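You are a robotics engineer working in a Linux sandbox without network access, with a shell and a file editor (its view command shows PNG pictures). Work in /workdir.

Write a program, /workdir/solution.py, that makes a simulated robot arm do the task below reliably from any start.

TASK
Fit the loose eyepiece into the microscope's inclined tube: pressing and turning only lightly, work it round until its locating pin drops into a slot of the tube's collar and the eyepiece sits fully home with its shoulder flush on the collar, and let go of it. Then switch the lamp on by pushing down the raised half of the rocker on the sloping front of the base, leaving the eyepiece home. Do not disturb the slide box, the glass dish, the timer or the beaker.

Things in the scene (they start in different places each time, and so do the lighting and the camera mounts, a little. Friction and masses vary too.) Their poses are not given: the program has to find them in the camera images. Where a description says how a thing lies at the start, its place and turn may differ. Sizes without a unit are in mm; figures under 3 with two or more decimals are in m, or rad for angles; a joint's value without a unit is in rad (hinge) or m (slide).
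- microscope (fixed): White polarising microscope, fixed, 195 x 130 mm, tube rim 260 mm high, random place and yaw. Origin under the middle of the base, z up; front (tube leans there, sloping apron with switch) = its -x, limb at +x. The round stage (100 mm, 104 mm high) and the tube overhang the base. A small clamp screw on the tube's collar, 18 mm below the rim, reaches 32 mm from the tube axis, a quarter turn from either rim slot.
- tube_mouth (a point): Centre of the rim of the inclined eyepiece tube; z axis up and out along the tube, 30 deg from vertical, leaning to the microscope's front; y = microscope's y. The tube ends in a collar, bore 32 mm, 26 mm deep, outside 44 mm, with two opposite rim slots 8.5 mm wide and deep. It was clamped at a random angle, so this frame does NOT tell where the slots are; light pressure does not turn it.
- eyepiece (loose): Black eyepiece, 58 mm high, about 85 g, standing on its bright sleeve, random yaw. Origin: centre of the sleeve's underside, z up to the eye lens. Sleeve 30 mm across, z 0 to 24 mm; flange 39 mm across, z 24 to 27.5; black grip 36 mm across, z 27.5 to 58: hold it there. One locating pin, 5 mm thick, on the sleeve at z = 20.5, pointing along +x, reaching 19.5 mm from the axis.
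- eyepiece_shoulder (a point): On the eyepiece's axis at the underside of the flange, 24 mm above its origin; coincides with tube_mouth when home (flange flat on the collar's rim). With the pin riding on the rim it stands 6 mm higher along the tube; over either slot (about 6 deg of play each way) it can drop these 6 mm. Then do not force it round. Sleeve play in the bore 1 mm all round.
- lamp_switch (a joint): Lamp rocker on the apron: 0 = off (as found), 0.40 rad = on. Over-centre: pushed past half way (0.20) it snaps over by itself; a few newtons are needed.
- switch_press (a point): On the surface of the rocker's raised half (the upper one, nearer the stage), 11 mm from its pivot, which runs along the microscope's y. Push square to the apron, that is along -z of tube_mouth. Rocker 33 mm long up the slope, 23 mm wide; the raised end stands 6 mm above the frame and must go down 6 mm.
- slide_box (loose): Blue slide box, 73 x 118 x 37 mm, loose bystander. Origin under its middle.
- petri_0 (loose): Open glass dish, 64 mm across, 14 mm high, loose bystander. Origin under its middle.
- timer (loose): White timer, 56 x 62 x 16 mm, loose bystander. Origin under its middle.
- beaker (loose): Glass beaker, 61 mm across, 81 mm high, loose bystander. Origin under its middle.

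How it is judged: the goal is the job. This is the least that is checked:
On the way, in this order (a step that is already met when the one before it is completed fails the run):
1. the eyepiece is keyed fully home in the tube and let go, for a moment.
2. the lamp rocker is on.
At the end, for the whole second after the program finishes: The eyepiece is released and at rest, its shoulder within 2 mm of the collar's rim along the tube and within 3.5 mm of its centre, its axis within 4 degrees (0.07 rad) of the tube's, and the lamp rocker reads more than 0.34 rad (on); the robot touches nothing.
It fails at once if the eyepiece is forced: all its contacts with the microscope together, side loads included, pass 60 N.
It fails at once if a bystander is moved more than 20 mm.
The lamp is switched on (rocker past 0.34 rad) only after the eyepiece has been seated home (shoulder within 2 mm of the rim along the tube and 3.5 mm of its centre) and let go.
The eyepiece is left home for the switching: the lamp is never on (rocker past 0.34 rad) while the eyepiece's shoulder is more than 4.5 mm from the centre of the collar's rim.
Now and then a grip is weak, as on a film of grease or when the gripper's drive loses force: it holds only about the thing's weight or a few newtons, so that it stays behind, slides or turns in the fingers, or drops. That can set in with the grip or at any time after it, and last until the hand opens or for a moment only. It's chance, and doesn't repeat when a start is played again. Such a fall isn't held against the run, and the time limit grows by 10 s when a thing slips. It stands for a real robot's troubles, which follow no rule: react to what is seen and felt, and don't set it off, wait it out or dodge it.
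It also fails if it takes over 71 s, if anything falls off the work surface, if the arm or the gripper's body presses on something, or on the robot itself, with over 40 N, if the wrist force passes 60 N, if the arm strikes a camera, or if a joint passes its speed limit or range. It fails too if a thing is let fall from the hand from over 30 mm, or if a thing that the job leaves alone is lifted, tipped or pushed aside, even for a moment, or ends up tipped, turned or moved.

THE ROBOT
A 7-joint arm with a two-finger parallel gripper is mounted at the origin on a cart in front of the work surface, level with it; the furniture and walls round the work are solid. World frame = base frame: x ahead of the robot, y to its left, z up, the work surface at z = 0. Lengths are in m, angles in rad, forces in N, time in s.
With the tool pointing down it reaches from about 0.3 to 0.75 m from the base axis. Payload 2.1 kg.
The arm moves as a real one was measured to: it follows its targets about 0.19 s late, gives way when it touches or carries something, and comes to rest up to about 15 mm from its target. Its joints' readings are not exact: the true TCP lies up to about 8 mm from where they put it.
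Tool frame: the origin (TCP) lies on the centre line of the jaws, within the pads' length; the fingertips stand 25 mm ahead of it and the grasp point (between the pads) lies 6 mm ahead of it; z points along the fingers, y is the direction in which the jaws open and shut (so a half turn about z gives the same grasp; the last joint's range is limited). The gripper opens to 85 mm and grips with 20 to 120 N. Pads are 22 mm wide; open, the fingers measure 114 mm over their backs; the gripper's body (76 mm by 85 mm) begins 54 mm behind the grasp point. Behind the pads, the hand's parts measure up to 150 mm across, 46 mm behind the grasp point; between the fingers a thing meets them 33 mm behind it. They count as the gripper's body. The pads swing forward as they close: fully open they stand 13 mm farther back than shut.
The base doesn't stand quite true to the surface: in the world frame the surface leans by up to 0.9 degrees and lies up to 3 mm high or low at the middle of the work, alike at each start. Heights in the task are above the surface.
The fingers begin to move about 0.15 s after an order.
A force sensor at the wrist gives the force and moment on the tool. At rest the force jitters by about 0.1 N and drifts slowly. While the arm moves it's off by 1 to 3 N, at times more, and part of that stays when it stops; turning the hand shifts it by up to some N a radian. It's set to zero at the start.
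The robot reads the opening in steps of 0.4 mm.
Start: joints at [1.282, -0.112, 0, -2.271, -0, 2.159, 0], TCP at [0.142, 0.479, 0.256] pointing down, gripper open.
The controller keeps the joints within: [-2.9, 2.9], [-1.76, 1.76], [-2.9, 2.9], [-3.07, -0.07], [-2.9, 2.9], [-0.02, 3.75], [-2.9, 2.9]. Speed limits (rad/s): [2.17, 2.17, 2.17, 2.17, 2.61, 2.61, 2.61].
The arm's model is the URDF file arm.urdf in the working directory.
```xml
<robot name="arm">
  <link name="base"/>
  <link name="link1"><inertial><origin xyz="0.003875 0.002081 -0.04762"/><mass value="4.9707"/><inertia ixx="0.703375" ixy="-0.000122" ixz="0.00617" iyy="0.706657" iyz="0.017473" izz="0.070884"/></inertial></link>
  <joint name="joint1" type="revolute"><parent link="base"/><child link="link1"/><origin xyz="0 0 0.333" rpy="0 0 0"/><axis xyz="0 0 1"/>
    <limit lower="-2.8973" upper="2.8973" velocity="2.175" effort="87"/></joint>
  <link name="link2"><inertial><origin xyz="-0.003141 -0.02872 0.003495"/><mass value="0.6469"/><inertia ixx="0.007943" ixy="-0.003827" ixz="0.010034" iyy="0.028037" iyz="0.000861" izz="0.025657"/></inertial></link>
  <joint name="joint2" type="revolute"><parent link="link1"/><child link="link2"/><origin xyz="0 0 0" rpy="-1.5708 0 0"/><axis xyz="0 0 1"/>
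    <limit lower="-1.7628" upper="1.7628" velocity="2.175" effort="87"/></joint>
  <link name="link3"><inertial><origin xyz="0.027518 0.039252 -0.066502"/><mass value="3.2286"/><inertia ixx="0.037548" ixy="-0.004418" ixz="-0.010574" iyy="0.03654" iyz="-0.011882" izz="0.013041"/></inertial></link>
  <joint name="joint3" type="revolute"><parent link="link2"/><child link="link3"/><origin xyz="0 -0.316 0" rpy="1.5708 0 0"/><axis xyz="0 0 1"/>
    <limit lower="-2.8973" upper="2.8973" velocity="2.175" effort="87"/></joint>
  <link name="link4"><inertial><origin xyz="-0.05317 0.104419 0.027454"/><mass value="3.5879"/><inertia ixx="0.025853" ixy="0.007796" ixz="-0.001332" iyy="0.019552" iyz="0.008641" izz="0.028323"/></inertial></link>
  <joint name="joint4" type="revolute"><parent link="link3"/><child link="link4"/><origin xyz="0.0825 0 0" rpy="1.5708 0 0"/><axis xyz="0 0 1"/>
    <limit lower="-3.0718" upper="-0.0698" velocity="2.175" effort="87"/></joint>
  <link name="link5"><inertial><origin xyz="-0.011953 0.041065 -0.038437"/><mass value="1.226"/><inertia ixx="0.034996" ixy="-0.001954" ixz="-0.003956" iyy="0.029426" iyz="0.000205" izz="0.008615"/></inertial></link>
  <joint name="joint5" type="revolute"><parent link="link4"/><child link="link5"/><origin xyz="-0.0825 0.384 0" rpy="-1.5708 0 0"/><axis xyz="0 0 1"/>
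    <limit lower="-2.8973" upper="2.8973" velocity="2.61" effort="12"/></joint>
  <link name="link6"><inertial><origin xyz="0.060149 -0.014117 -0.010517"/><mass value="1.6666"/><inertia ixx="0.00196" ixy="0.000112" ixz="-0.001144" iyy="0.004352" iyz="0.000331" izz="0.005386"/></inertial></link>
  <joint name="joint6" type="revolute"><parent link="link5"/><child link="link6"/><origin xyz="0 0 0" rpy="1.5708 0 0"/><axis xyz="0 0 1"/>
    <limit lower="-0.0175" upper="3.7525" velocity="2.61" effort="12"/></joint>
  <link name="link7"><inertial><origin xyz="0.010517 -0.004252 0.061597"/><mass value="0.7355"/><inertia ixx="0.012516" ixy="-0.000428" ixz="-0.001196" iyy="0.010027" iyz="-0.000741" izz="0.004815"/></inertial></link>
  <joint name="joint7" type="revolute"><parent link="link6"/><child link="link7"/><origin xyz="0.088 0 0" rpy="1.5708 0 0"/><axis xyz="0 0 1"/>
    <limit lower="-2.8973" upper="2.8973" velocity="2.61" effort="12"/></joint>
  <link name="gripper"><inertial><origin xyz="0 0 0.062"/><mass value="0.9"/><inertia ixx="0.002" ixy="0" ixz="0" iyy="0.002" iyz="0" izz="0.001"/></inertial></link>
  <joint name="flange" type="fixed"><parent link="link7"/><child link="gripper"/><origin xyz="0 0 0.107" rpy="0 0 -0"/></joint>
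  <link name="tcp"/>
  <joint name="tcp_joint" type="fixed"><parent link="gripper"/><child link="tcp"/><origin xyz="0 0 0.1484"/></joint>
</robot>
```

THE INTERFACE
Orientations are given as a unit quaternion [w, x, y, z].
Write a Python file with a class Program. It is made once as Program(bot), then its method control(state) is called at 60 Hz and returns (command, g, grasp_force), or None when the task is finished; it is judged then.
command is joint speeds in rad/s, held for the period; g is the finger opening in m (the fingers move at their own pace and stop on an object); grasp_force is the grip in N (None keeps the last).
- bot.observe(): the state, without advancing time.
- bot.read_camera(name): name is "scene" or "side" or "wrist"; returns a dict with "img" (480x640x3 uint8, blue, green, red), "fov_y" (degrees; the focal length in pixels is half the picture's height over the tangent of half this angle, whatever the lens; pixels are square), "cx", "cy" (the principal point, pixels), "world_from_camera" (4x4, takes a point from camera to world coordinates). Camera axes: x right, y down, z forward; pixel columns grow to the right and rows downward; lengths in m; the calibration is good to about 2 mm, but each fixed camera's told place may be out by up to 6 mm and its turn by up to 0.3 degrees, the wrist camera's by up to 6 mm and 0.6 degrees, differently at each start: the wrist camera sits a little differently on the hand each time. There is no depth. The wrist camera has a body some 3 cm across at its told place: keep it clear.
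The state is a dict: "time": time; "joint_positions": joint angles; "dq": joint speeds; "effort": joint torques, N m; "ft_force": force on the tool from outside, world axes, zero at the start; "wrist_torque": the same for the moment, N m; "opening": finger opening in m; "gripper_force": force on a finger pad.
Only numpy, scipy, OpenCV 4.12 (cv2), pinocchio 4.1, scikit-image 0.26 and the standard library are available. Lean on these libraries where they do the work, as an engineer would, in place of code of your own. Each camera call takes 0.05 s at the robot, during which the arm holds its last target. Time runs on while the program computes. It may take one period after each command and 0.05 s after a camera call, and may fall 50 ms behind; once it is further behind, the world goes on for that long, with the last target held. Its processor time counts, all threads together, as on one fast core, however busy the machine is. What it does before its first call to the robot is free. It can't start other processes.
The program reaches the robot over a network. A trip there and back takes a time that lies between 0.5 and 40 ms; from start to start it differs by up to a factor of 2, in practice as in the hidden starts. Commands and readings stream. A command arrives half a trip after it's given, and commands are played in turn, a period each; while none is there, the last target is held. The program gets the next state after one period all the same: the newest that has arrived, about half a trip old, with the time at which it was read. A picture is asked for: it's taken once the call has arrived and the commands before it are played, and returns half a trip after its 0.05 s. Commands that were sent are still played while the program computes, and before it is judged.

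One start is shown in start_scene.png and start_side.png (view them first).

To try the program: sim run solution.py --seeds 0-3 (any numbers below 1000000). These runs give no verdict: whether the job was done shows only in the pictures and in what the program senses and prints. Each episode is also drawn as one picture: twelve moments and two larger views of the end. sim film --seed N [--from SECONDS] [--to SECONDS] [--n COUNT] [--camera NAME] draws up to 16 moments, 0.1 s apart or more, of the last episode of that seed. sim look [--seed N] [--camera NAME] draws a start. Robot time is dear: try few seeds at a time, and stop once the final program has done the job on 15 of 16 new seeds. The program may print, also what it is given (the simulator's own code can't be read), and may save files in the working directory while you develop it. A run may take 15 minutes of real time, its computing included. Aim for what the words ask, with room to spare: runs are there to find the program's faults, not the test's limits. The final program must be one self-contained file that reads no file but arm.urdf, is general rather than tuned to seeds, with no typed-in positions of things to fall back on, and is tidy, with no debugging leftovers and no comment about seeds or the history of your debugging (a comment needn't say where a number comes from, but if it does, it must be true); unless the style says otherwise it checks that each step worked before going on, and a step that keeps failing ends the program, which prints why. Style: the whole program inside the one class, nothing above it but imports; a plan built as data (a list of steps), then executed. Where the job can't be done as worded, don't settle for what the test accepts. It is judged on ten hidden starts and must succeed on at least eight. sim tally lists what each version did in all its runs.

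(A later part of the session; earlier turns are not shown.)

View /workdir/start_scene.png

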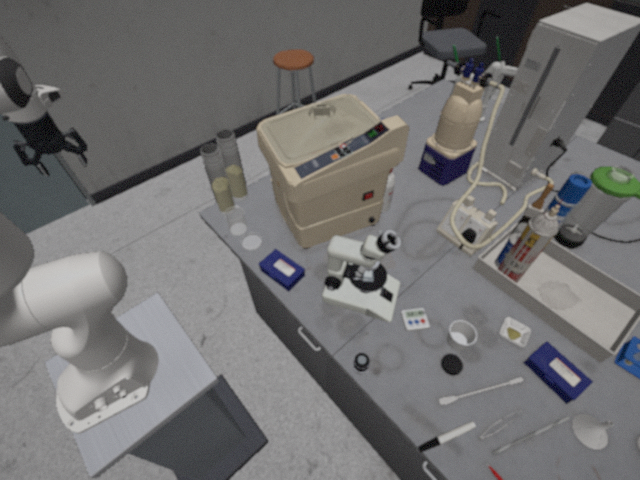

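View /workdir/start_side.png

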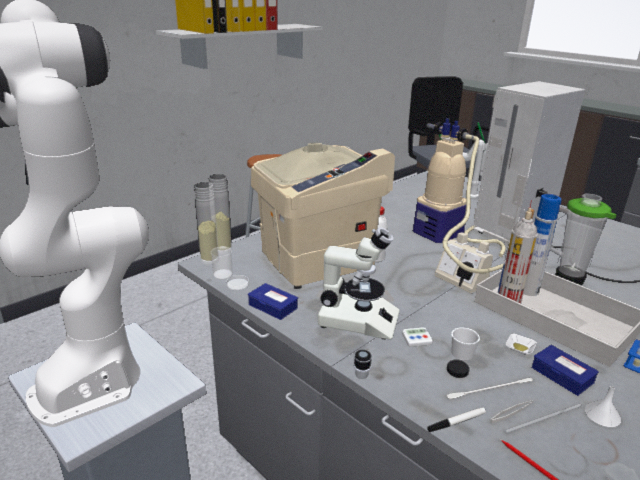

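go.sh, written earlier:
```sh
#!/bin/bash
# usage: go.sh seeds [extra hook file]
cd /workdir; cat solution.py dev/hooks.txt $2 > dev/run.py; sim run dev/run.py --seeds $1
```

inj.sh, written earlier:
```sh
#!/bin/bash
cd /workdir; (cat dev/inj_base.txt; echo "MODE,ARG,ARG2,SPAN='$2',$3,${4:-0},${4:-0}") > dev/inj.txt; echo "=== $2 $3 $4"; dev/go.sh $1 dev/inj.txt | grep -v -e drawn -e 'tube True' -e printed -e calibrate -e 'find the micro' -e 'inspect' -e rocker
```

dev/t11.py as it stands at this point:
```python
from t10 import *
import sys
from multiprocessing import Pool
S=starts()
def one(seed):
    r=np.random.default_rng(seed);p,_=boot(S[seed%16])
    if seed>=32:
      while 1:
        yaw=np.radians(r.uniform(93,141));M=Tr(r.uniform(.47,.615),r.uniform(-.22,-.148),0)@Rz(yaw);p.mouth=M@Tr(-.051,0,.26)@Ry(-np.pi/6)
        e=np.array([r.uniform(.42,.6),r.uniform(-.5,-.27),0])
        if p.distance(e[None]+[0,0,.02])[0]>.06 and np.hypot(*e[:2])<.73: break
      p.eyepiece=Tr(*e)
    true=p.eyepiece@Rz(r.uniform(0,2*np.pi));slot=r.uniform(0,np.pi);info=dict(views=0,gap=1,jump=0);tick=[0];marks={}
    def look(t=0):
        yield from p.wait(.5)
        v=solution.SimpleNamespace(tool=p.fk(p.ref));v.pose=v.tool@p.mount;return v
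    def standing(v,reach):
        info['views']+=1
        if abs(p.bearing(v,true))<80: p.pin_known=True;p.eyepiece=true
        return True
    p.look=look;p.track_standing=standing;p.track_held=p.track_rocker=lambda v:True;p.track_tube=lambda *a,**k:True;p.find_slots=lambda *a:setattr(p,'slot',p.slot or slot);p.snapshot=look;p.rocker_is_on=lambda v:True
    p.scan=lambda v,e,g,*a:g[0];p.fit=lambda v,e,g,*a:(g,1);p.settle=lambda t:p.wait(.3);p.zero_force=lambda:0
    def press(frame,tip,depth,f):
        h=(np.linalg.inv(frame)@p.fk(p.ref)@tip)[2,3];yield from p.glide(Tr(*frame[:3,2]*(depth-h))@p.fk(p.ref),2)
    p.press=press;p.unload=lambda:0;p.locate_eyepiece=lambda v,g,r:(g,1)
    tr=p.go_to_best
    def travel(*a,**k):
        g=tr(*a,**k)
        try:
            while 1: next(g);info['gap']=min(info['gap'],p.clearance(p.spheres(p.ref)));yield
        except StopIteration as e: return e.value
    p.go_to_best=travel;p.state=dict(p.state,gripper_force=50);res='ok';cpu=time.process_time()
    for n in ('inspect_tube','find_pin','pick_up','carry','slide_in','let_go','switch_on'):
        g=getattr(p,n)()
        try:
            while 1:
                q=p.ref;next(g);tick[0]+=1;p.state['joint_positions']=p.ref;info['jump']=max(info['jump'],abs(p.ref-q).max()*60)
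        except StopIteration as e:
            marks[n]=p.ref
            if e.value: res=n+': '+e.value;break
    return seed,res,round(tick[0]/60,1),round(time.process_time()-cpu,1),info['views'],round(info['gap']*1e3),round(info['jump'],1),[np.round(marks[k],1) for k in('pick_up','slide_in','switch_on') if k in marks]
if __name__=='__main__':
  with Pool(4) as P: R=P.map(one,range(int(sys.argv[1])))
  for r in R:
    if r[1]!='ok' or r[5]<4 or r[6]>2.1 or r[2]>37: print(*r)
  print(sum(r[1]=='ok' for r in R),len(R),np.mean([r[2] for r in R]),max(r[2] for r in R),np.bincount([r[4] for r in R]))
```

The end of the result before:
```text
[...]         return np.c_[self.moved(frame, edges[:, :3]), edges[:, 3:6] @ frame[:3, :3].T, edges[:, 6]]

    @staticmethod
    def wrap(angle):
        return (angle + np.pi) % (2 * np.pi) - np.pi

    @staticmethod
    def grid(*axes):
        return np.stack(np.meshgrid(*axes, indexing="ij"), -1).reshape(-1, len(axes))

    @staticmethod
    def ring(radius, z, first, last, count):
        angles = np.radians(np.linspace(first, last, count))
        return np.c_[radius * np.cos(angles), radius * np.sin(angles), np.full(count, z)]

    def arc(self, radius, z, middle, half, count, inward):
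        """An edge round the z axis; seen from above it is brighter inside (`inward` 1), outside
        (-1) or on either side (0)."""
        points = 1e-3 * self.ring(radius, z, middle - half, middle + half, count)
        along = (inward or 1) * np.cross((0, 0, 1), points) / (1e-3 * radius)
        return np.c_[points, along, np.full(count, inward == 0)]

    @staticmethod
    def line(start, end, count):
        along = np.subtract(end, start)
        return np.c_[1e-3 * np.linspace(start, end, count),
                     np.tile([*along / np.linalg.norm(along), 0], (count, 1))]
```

```bash
cd /workdir/dev; sed -i 's/p.press=press;p.unload/p.face_pin=lambda v,f:f;p.press=press;p.unload/' t11.py; time OPENBLAS_NUM_THREADS=1 python3 t11.py 400 | tail -30; cat inj_base.txt; cat hooks.txt; cat drop.txt; cat ed.py
```

```text
82 find_pin: the pin does not show 13.4 0.4 4 8 1.9 []
399 400 27.70575 36.9 [  0   0 170 176  43  11]

_Q=Program
class Program(_Q):
    done=False;t_open=None;width=.038;span=.3
    def control(s,st):
        r=super().control(st)
        if r and s.held is not None and not s.done:
            z=s.in_tube(s.tool()@s.held)
            if (MODE=='bore' and np.hypot(*z[:2])<.003 and z[2]<ARG) or (MODE=='lift' and (s.tool()@s.held)[2,3]>ARG): s.done=True;s.t_open=st['time'];s.say('INJECT')
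            if MODE=='slide' and (s.tool()@s.held)[2,3]>ARG: s.done=True;s.t_open=st['time'];s.span=SPAN;s.say('INJECT')
        if r and s.t_open and st['time']<s.t_open+s.span: r=(r[0],s.width,r[2]);s.grip=45.
        if r and MODE=='stay' and s.opening==0 and not s.done:
            r=(r[0],.037,r[2]);s.t0=getattr(s,'t0',st['time']);s.done=st['time']>s.t0+1.1
        return r
    def face_pin(s,view,frame):
        if MODE!='pin' or s.regripped and ARG2: return super().face_pin(view,frame)
        k=s.pin_known;f=super().face_pin(view,frame@s.turn('z',-ARG*k));return f@s.turn('z',ARG*s.pin_known)
    def track_held(s,view):
        if MODE!='rim' or s.place!='hand': return super().track_held(view)
        r=super().track_held(view)
        if r and abs(s.in_tube(s.tool())).max()<.08: s.held=s.shift(ARG,0,0)@s.held
        return r

import pickle, time, os, sys
np.set_printoptions(precision=2, suppress=True, linewidth=200)
_P = Program
class Program(_P):
    def __init__(s, bot):
        s.log=[]; s.fits=[]; s.views=[]; s.id=str(time.time_ns())[-9:]
        super().__init__(bot)
    def control(s, st):
        try: r=super().control(st)
        except Exception:
            import traceback;traceback.print_exc();r=None
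        if r is None:
            gf=[round(l['gripper_force']) for l in s.log if l['held'] is not None][::30];print('gripF',gf,'Fmax %.1f'%max(np.linalg.norm(l['F']) for l in s.log))
            pickle.dump(dict(log=s.log,fits=s.fits,views=s.views,mount=s.mount,told=s.told_mount),open(f'/workdir/data/run_{s.id}.pkl','wb'));print('log',s.id);return None
        s.log.append(dict(st,ref=s.ref.copy(),target=s.target.copy(),F=s.force(),touch=s.touching,mouth=s.mouth,held=s.held,pre=s.preload,I=s.integral.copy(),cmd=r[0]))
        return r
    def make_view(s,picture,pose):
        v=_P.make_view(picture,pose);v.n=len(s.views);s.views.append(dict(picture,pose=pose,t=s.state['time']));return v
    def fit(s,view,edges,guess,*a):
        r=super().fit(view,edges,guess,*a);s.fits.append((view.n,edges,r[0],r[1],sys._getframe(1).f_code.co_name));return r
    def say(s,*a): print('      %.1f'%s.state['time'],*a)
    def track_held(s,view):
        r=super().track_held(view)
        if r:
            E=np.linalg.inv(s.mouth)@view.tool@s.held;g=s.held@s.turn('z',np.radians(s.bearing(view,view.tool@s.held)))@s.grip_pose
            s.say('held',g[:3,3]*1e3,'pitch %.1f'%np.degrees(pin.log3(g[:3,:3])[1]),'pinbear %.1f'%s.bearing(view,view.tool@s.held),'m %.2f'%s.fits[-1][3])
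        return r
    def track_tube(s,view,g,*a,**k):
        old=s.mouth;r=super().track_tube(view,g,*a,**k);d=np.linalg.inv(old)@s.mouth
        s.say('tube',r,d[:3,3]*1e3,np.degrees(pin.log3(d[:3,:3])),'m %.2f'%s.match(view,s.collar_edges(view,s.mouth,**k),s.mouth),*(('rel',s.in_tube(view.tool@s.held)*1e3) if s.held is not None else ()));return r
    def press(s,frame,tip,*a,**k):
        n=len(s.log);r=yield from super().press(frame,tip,*a,**k)
        F=np.array([l['F'] for l in s.log[n:]])@frame[:3,:3]
        s.say('press end',(np.linalg.inv(frame)@s.tool()@tip)[:3,3]*1e3,'Fmax',abs(F).max(0),'F',F[-1],r);return r
    def locate_eyepiece(s,view,*a):
        r=super().locate_eyepiece(view,*a)
        if s.held is None and r[1]>.3 and abs(s.in_tube(r[0])).max()<.06: s.say('in tube',s.in_tube(r[0])*1e3,'tilt %.1f'%np.degrees(np.arccos(r[0][:3,2]@s.mouth[:3,2])),'m %.2f'%r[1])
        return r
    def rocker_is_on(s,view):
        r=super().rocker_is_on(view);return r
    def track_rocker(s,view):
        old=s.mouth@s.rocker;r=super().track_rocker(view);s.say('rocker',r,(np.linalg.inv(old)@s.mouth@s.rocker)[:3,3]*1e3,'m %.2f'%s.fits[-1][3],'on',s.rocker_is_on(view));return r
    def track_lying(s,view,near):
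        r=super().track_lying(view,near);s.say('lying',r,near*1e3,np.array([f[3] for f in s.fits[-4:]]),s.eyepiece[:3,3]*1e3,s.eyepiece[:3,2]);return r
    def find_slots(s,view):
        old=s.slot_votes;a=s.slot;super().find_slots(view);v=ndimage.gaussian_filter1d(s.slot_votes-old,2,mode='wrap');k=v.argmax()
        s.say('slots',k/2,'peak %.2f second %.2f'%(v[k],np.roll(v,-k)[20:-20].max()),'-> %.1f'%np.degrees(s.slot))

_Q=Program
class Program(_Q):
    """Injects one drop: the fingers ease open for a moment at a random time of the carry."""
    t_drop=None;n=0
    def carry(s):
        if s.t_drop is None: s.t_drop=s.state['time']+np.random.default_rng().uniform(*WINDOW);s.say('drop at',s.t_drop)
        return (yield from super().carry())
    def control(s,st):
        r=super().control(st)
        if r and s.t_drop and s.t_drop<st['time']<s.t_drop+.3: r=(r[0],.038,r[2])
        return r
WINDOW=(0,1.0)
s=open('/workdir/solution.py').read()
def rep(a,b):
    global s
    assert s.count(a)>=1,a
    s=s.replace(a,b)
def sect(a,b,new):
    global s
    i=s.index(a);j=s.index(b,i);s=s[:i]+new+s[j:]
def save(): open('/workdir/solution.py','w').write(s)

real	1m13.554s
user	4m27.144s
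sys	0m10.720s
```

```bash
cd /workdir; dev/inj.sh 12 bore 0.004; dev/inj.sh 16 lift 0.05
```

```text
=== bore 0.004 
seed 12: ran (20.96 s, 0.66 s of it while the program computed)
  peaks (forces smoothed over 0.04 s; joint_speed as a share of its limit): {'wrist_N': 7.24, 'joint_speed': 0.63}
          3.0 slots 154.0 peak 0.88 second 0.10 -> -26.0
      3.1 s  find the eyepiece: done
      4.5 s  find the pin: done
          8.2 held [0.58 0.44 1.4 ] pitch 0.3 pinbear -24.6 m 0.99
      8.2 s  pick it up: done
          9.5 held [0.57 0.57 1.38] pitch 0.3 pinbear -24.7 m 0.99
          9.5 slots 154.5 peak 0.48 second 0.06 -> 154.0
      9.5 s  carry it to the tube: done
          10.6 held [0.58 0.57 1.39] pitch 0.3 pinbear -24.7 m 0.99
          10.8 INJECT
          11.5 press end [ 0.32 -0.81 -1.89] Fmax [0.7  1.26 7.89] F [-0.18  0.72  5.36] None
          11.7 held [-12.74   0.74  18.84] pitch 0.4 pinbear -23.1 m 0.99
     11.7 s  slide it in: done
     11.7 s  work it home: done
          13.3 in tube [ -0.73  -0.1  -23.61] tilt 0.4 m 0.99
     13.3 s  let go: done
          18.1 press end [0.78 0.24 6.79] Fmax [2.33 3.36 9.15] F [0.65 1.74 7.06] None
     19.6 s  switch the lamp on: done
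    gripF [46, 46, 46, 46, 46, 46, 46, 46, 108] Fmax 14.7
    log 202582411
1 run
=== lift 0.05 
seed 16: ran (37.61 s, 0.76 s of it while the program computed)
  peaks (forces smoothed over 0.04 s; joint_speed as a share of its limit): {'wrist_N': 7.6, 'joint_speed': 0.72}
          2.9 slots 21.0 peak 0.80 second 0.09 -> 21.0
      3.0 s  find the eyepiece: done
     13.8 s  find the pin: done
          17.1 INJECT
     18.4 s  pick it up: it slipped out of the fingers
          21.9 held [0.63 0.42 1.45] pitch 0.4 pinbear -25.9 m 0.99
     21.9 s  pick it up: done
          25.4 held [0.74 0.47 1.68] pitch 0.5 pinbear -25.9 m 0.98
          25.4 slots 20.0 peak 0.45 second 0.15 -> 20.5
     25.4 s  carry it to the tube: done
          26.5 held [0.73 0.47 1.67] pitch 0.5 pinbear -25.9 m 0.98
          28.9 press end [ -0.54  -0.12 -24.07] Fmax [0.68 1.16 4.33] F [0.54 0.48 4.33] None
          29.1 held [0.71 0.49 1.66] pitch 0.7 pinbear -25.9 m 0.98
     29.1 s  slide it in: done
     29.1 s  work it home: done
          30.5 in tube [ -1.28  -0.1  -23.61] tilt 0.6 m 0.99
     30.5 s  let go: done
          34.7 press end [0.77 0.22 7.42] Fmax [ 3.33  4.31 10.71] F [1.02 1.98 6.83] None
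     36.2 s  switch the lamp on: done
    gripF [46, 46, 0, 46, 46, 46, 46, 46, 46, 46, 46, 46, 46, 46, 46, 46, 46, 46, 46] Fmax 14.9
    log 009344902
1 run
```

```bash
cd /workdir; dev/inj.sh 12 slide 0.02 0.05; dev/go.sh 4 dev/drop.txt | grep -v 'tube True'
```

```text
=== slide 0.02 0.05
seed 12: ran (28.88 s, 0.46 s of it while the program computed)
  peaks (forces smoothed over 0.04 s; joint_speed as a share of its limit): {'wrist_N': 7.31, 'joint_speed': 0.63}
          2.9 slots 154.0 peak 0.88 second 0.11 -> -26.0
      3.0 s  find the eyepiece: done
      4.3 s  find the pin: done
          7.4 INJECT
          8.0 held [-9.01  0.46 14.34] pitch -0.0 pinbear -25.2 m 0.96
          10.2 press end [ 0.63 -0.52 -0.3 ] Fmax [1.1  1.02 4.02] F [-0.77  0.24  4.02] None
     11.5 s  pick it up: it slid in the fingers
          15.0 held [0.67 0.45 1.4 ] pitch 0.2 pinbear -25.2 m 0.99
     15.0 s  pick it up: done
          16.3 held [0.74 0.55 1.49] pitch 0.1 pinbear -25.2 m 0.99
          16.3 slots 153.5 peak 0.71 second 0.14 -> 153.5
     16.3 s  carry it to the tube: done
          17.2 held [0.72 0.55 1.48] pitch 0.2 pinbear -25.2 m 0.99
          19.5 press end [  0.29  -0.26 -23.6 ] Fmax [1.05 0.9  4.49] F [0.54 0.07 4.49] None
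          19.7 held [0.69 0.55 1.41] pitch 0.2 pinbear -25.7 m 0.99
     19.7 s  slide it in: done
     19.7 s  work it home: done
          21.1 in tube [ -0.69  -0.15 -23.75] tilt 0.5 m 1.00
     21.1 s  let go: done
          26.1 press end [0.97 0.27 6.83] Fmax [3.01 2.97 9.16] F [1.23 1.75 6.84] None
     27.6 s  switch the lamp on: done
    gripF [46, 46, 109, 109, 109, 109, 109, 46, 46, 46, 46, 46, 46, 46, 46, 46, 46, 46] Fmax 14.9
    log 945086533
1 run
seed 4: ran (41.64 s, 2.33 s of it while the program computed)
  peaks (forces smoothed over 0.04 s; joint_speed as a share of its limit): {'wrist_N': 4.09, 'joint_speed': 0.71}
  printed:
      0.0 s  calibrate the wrist camera: done
      0.1 s  find the microscope: done
          2.8 slots 18.5 peak 0.83 second 0.13 -> 18.5
      2.8 s  inspect the tube: done
      2.9 s  find the eyepiece: done
      4.2 s  find the pin: done
          8.0 held [0.86 0.42 1.54] pitch 0.3 pinbear 63.6 m 0.99
      8.0 s  pick it up: done
          8.0 drop at 8.3495385737221
      9.8 s  carry it to the tube: the eyepiece has got away
     10.9 s  look for it in the tube: done
          15.3 lying True [ 556. -436.    0.] [0.6  0.77 0.24 0.21] [ 585.74 -451.12   23.49] [-0.86  0.51  0.05]
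     15.3 s  look for it on the bench: done
          16.9 lying True [ 551.51 -430.53   25.56] [0.41 0.6  0.16 0.24] [ 520.37 -410.76   23.5 ] [ 0.85 -0.52  0.03]
     16.9 s  raise it: it is still rolling
          18.2 lying True [ 554.57 -431.47   24.72] [0.6  0.76 0.25 0.28] [ 584.2  -452.8    23.35] [-0.86  0.51  0.07]
     18.2 s  raise it: it is still rolling
          19.6 lying True [ 549.9  -432.39   26.02] [0.62 0.8  0.22 0.24] [ 584.93 -449.45   22.53] [-0.86  0.51  0.05]
     22.4 s  raise it: done
          26.1 press end [ -0.23  -0.14 -12.26] Fmax [0.48 0.59 1.06] F [-0.18  0.08  0.28] None
     27.4 s  stand it on the bench: done
     29.5 s  find the pin: the eyepiece does not stand where it should
     29.5 s  look for it in the tube: done
          33.0 lying False [ 408. -404.    0.] [0.13 0.2  0.17 0.21] [ 408. -404.    0.] [0. 0. 1.]
     33.0 s  look for it on the bench: the eyepiece neither lies on its side nor stands on its sleeve
          36.5 lying False [ 408. -404.    0.] [0.16 0.21 0.23 0.21] [ 408. -404.    0.] [0. 0. 1.]
     36.5 s  look for it on the bench: the eyepiece neither lies on its side nor stands on its sleeve
          40.0 lying False [ 408. -404.    0.] [0.1  0.21 0.23 0.17] [ 408. -404.    0.] [0. 0. 1.]
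     40.0 s  look for it on the bench: the eyepiece neither lies on its side nor stands on its sleeve
    Giving up, cannot look for it on the bench: the eyepiece neither lies on its side nor stands on its sleeve
    gripF [46, 46, 46, 46, 0, 0, 45, 45, 45, 45, 45, 45, 45, 45, 45] Fmax 13.2
    log 235481922
seed 4 drawn, picture: /workdir/pics/film_41_4.png
1 run
```

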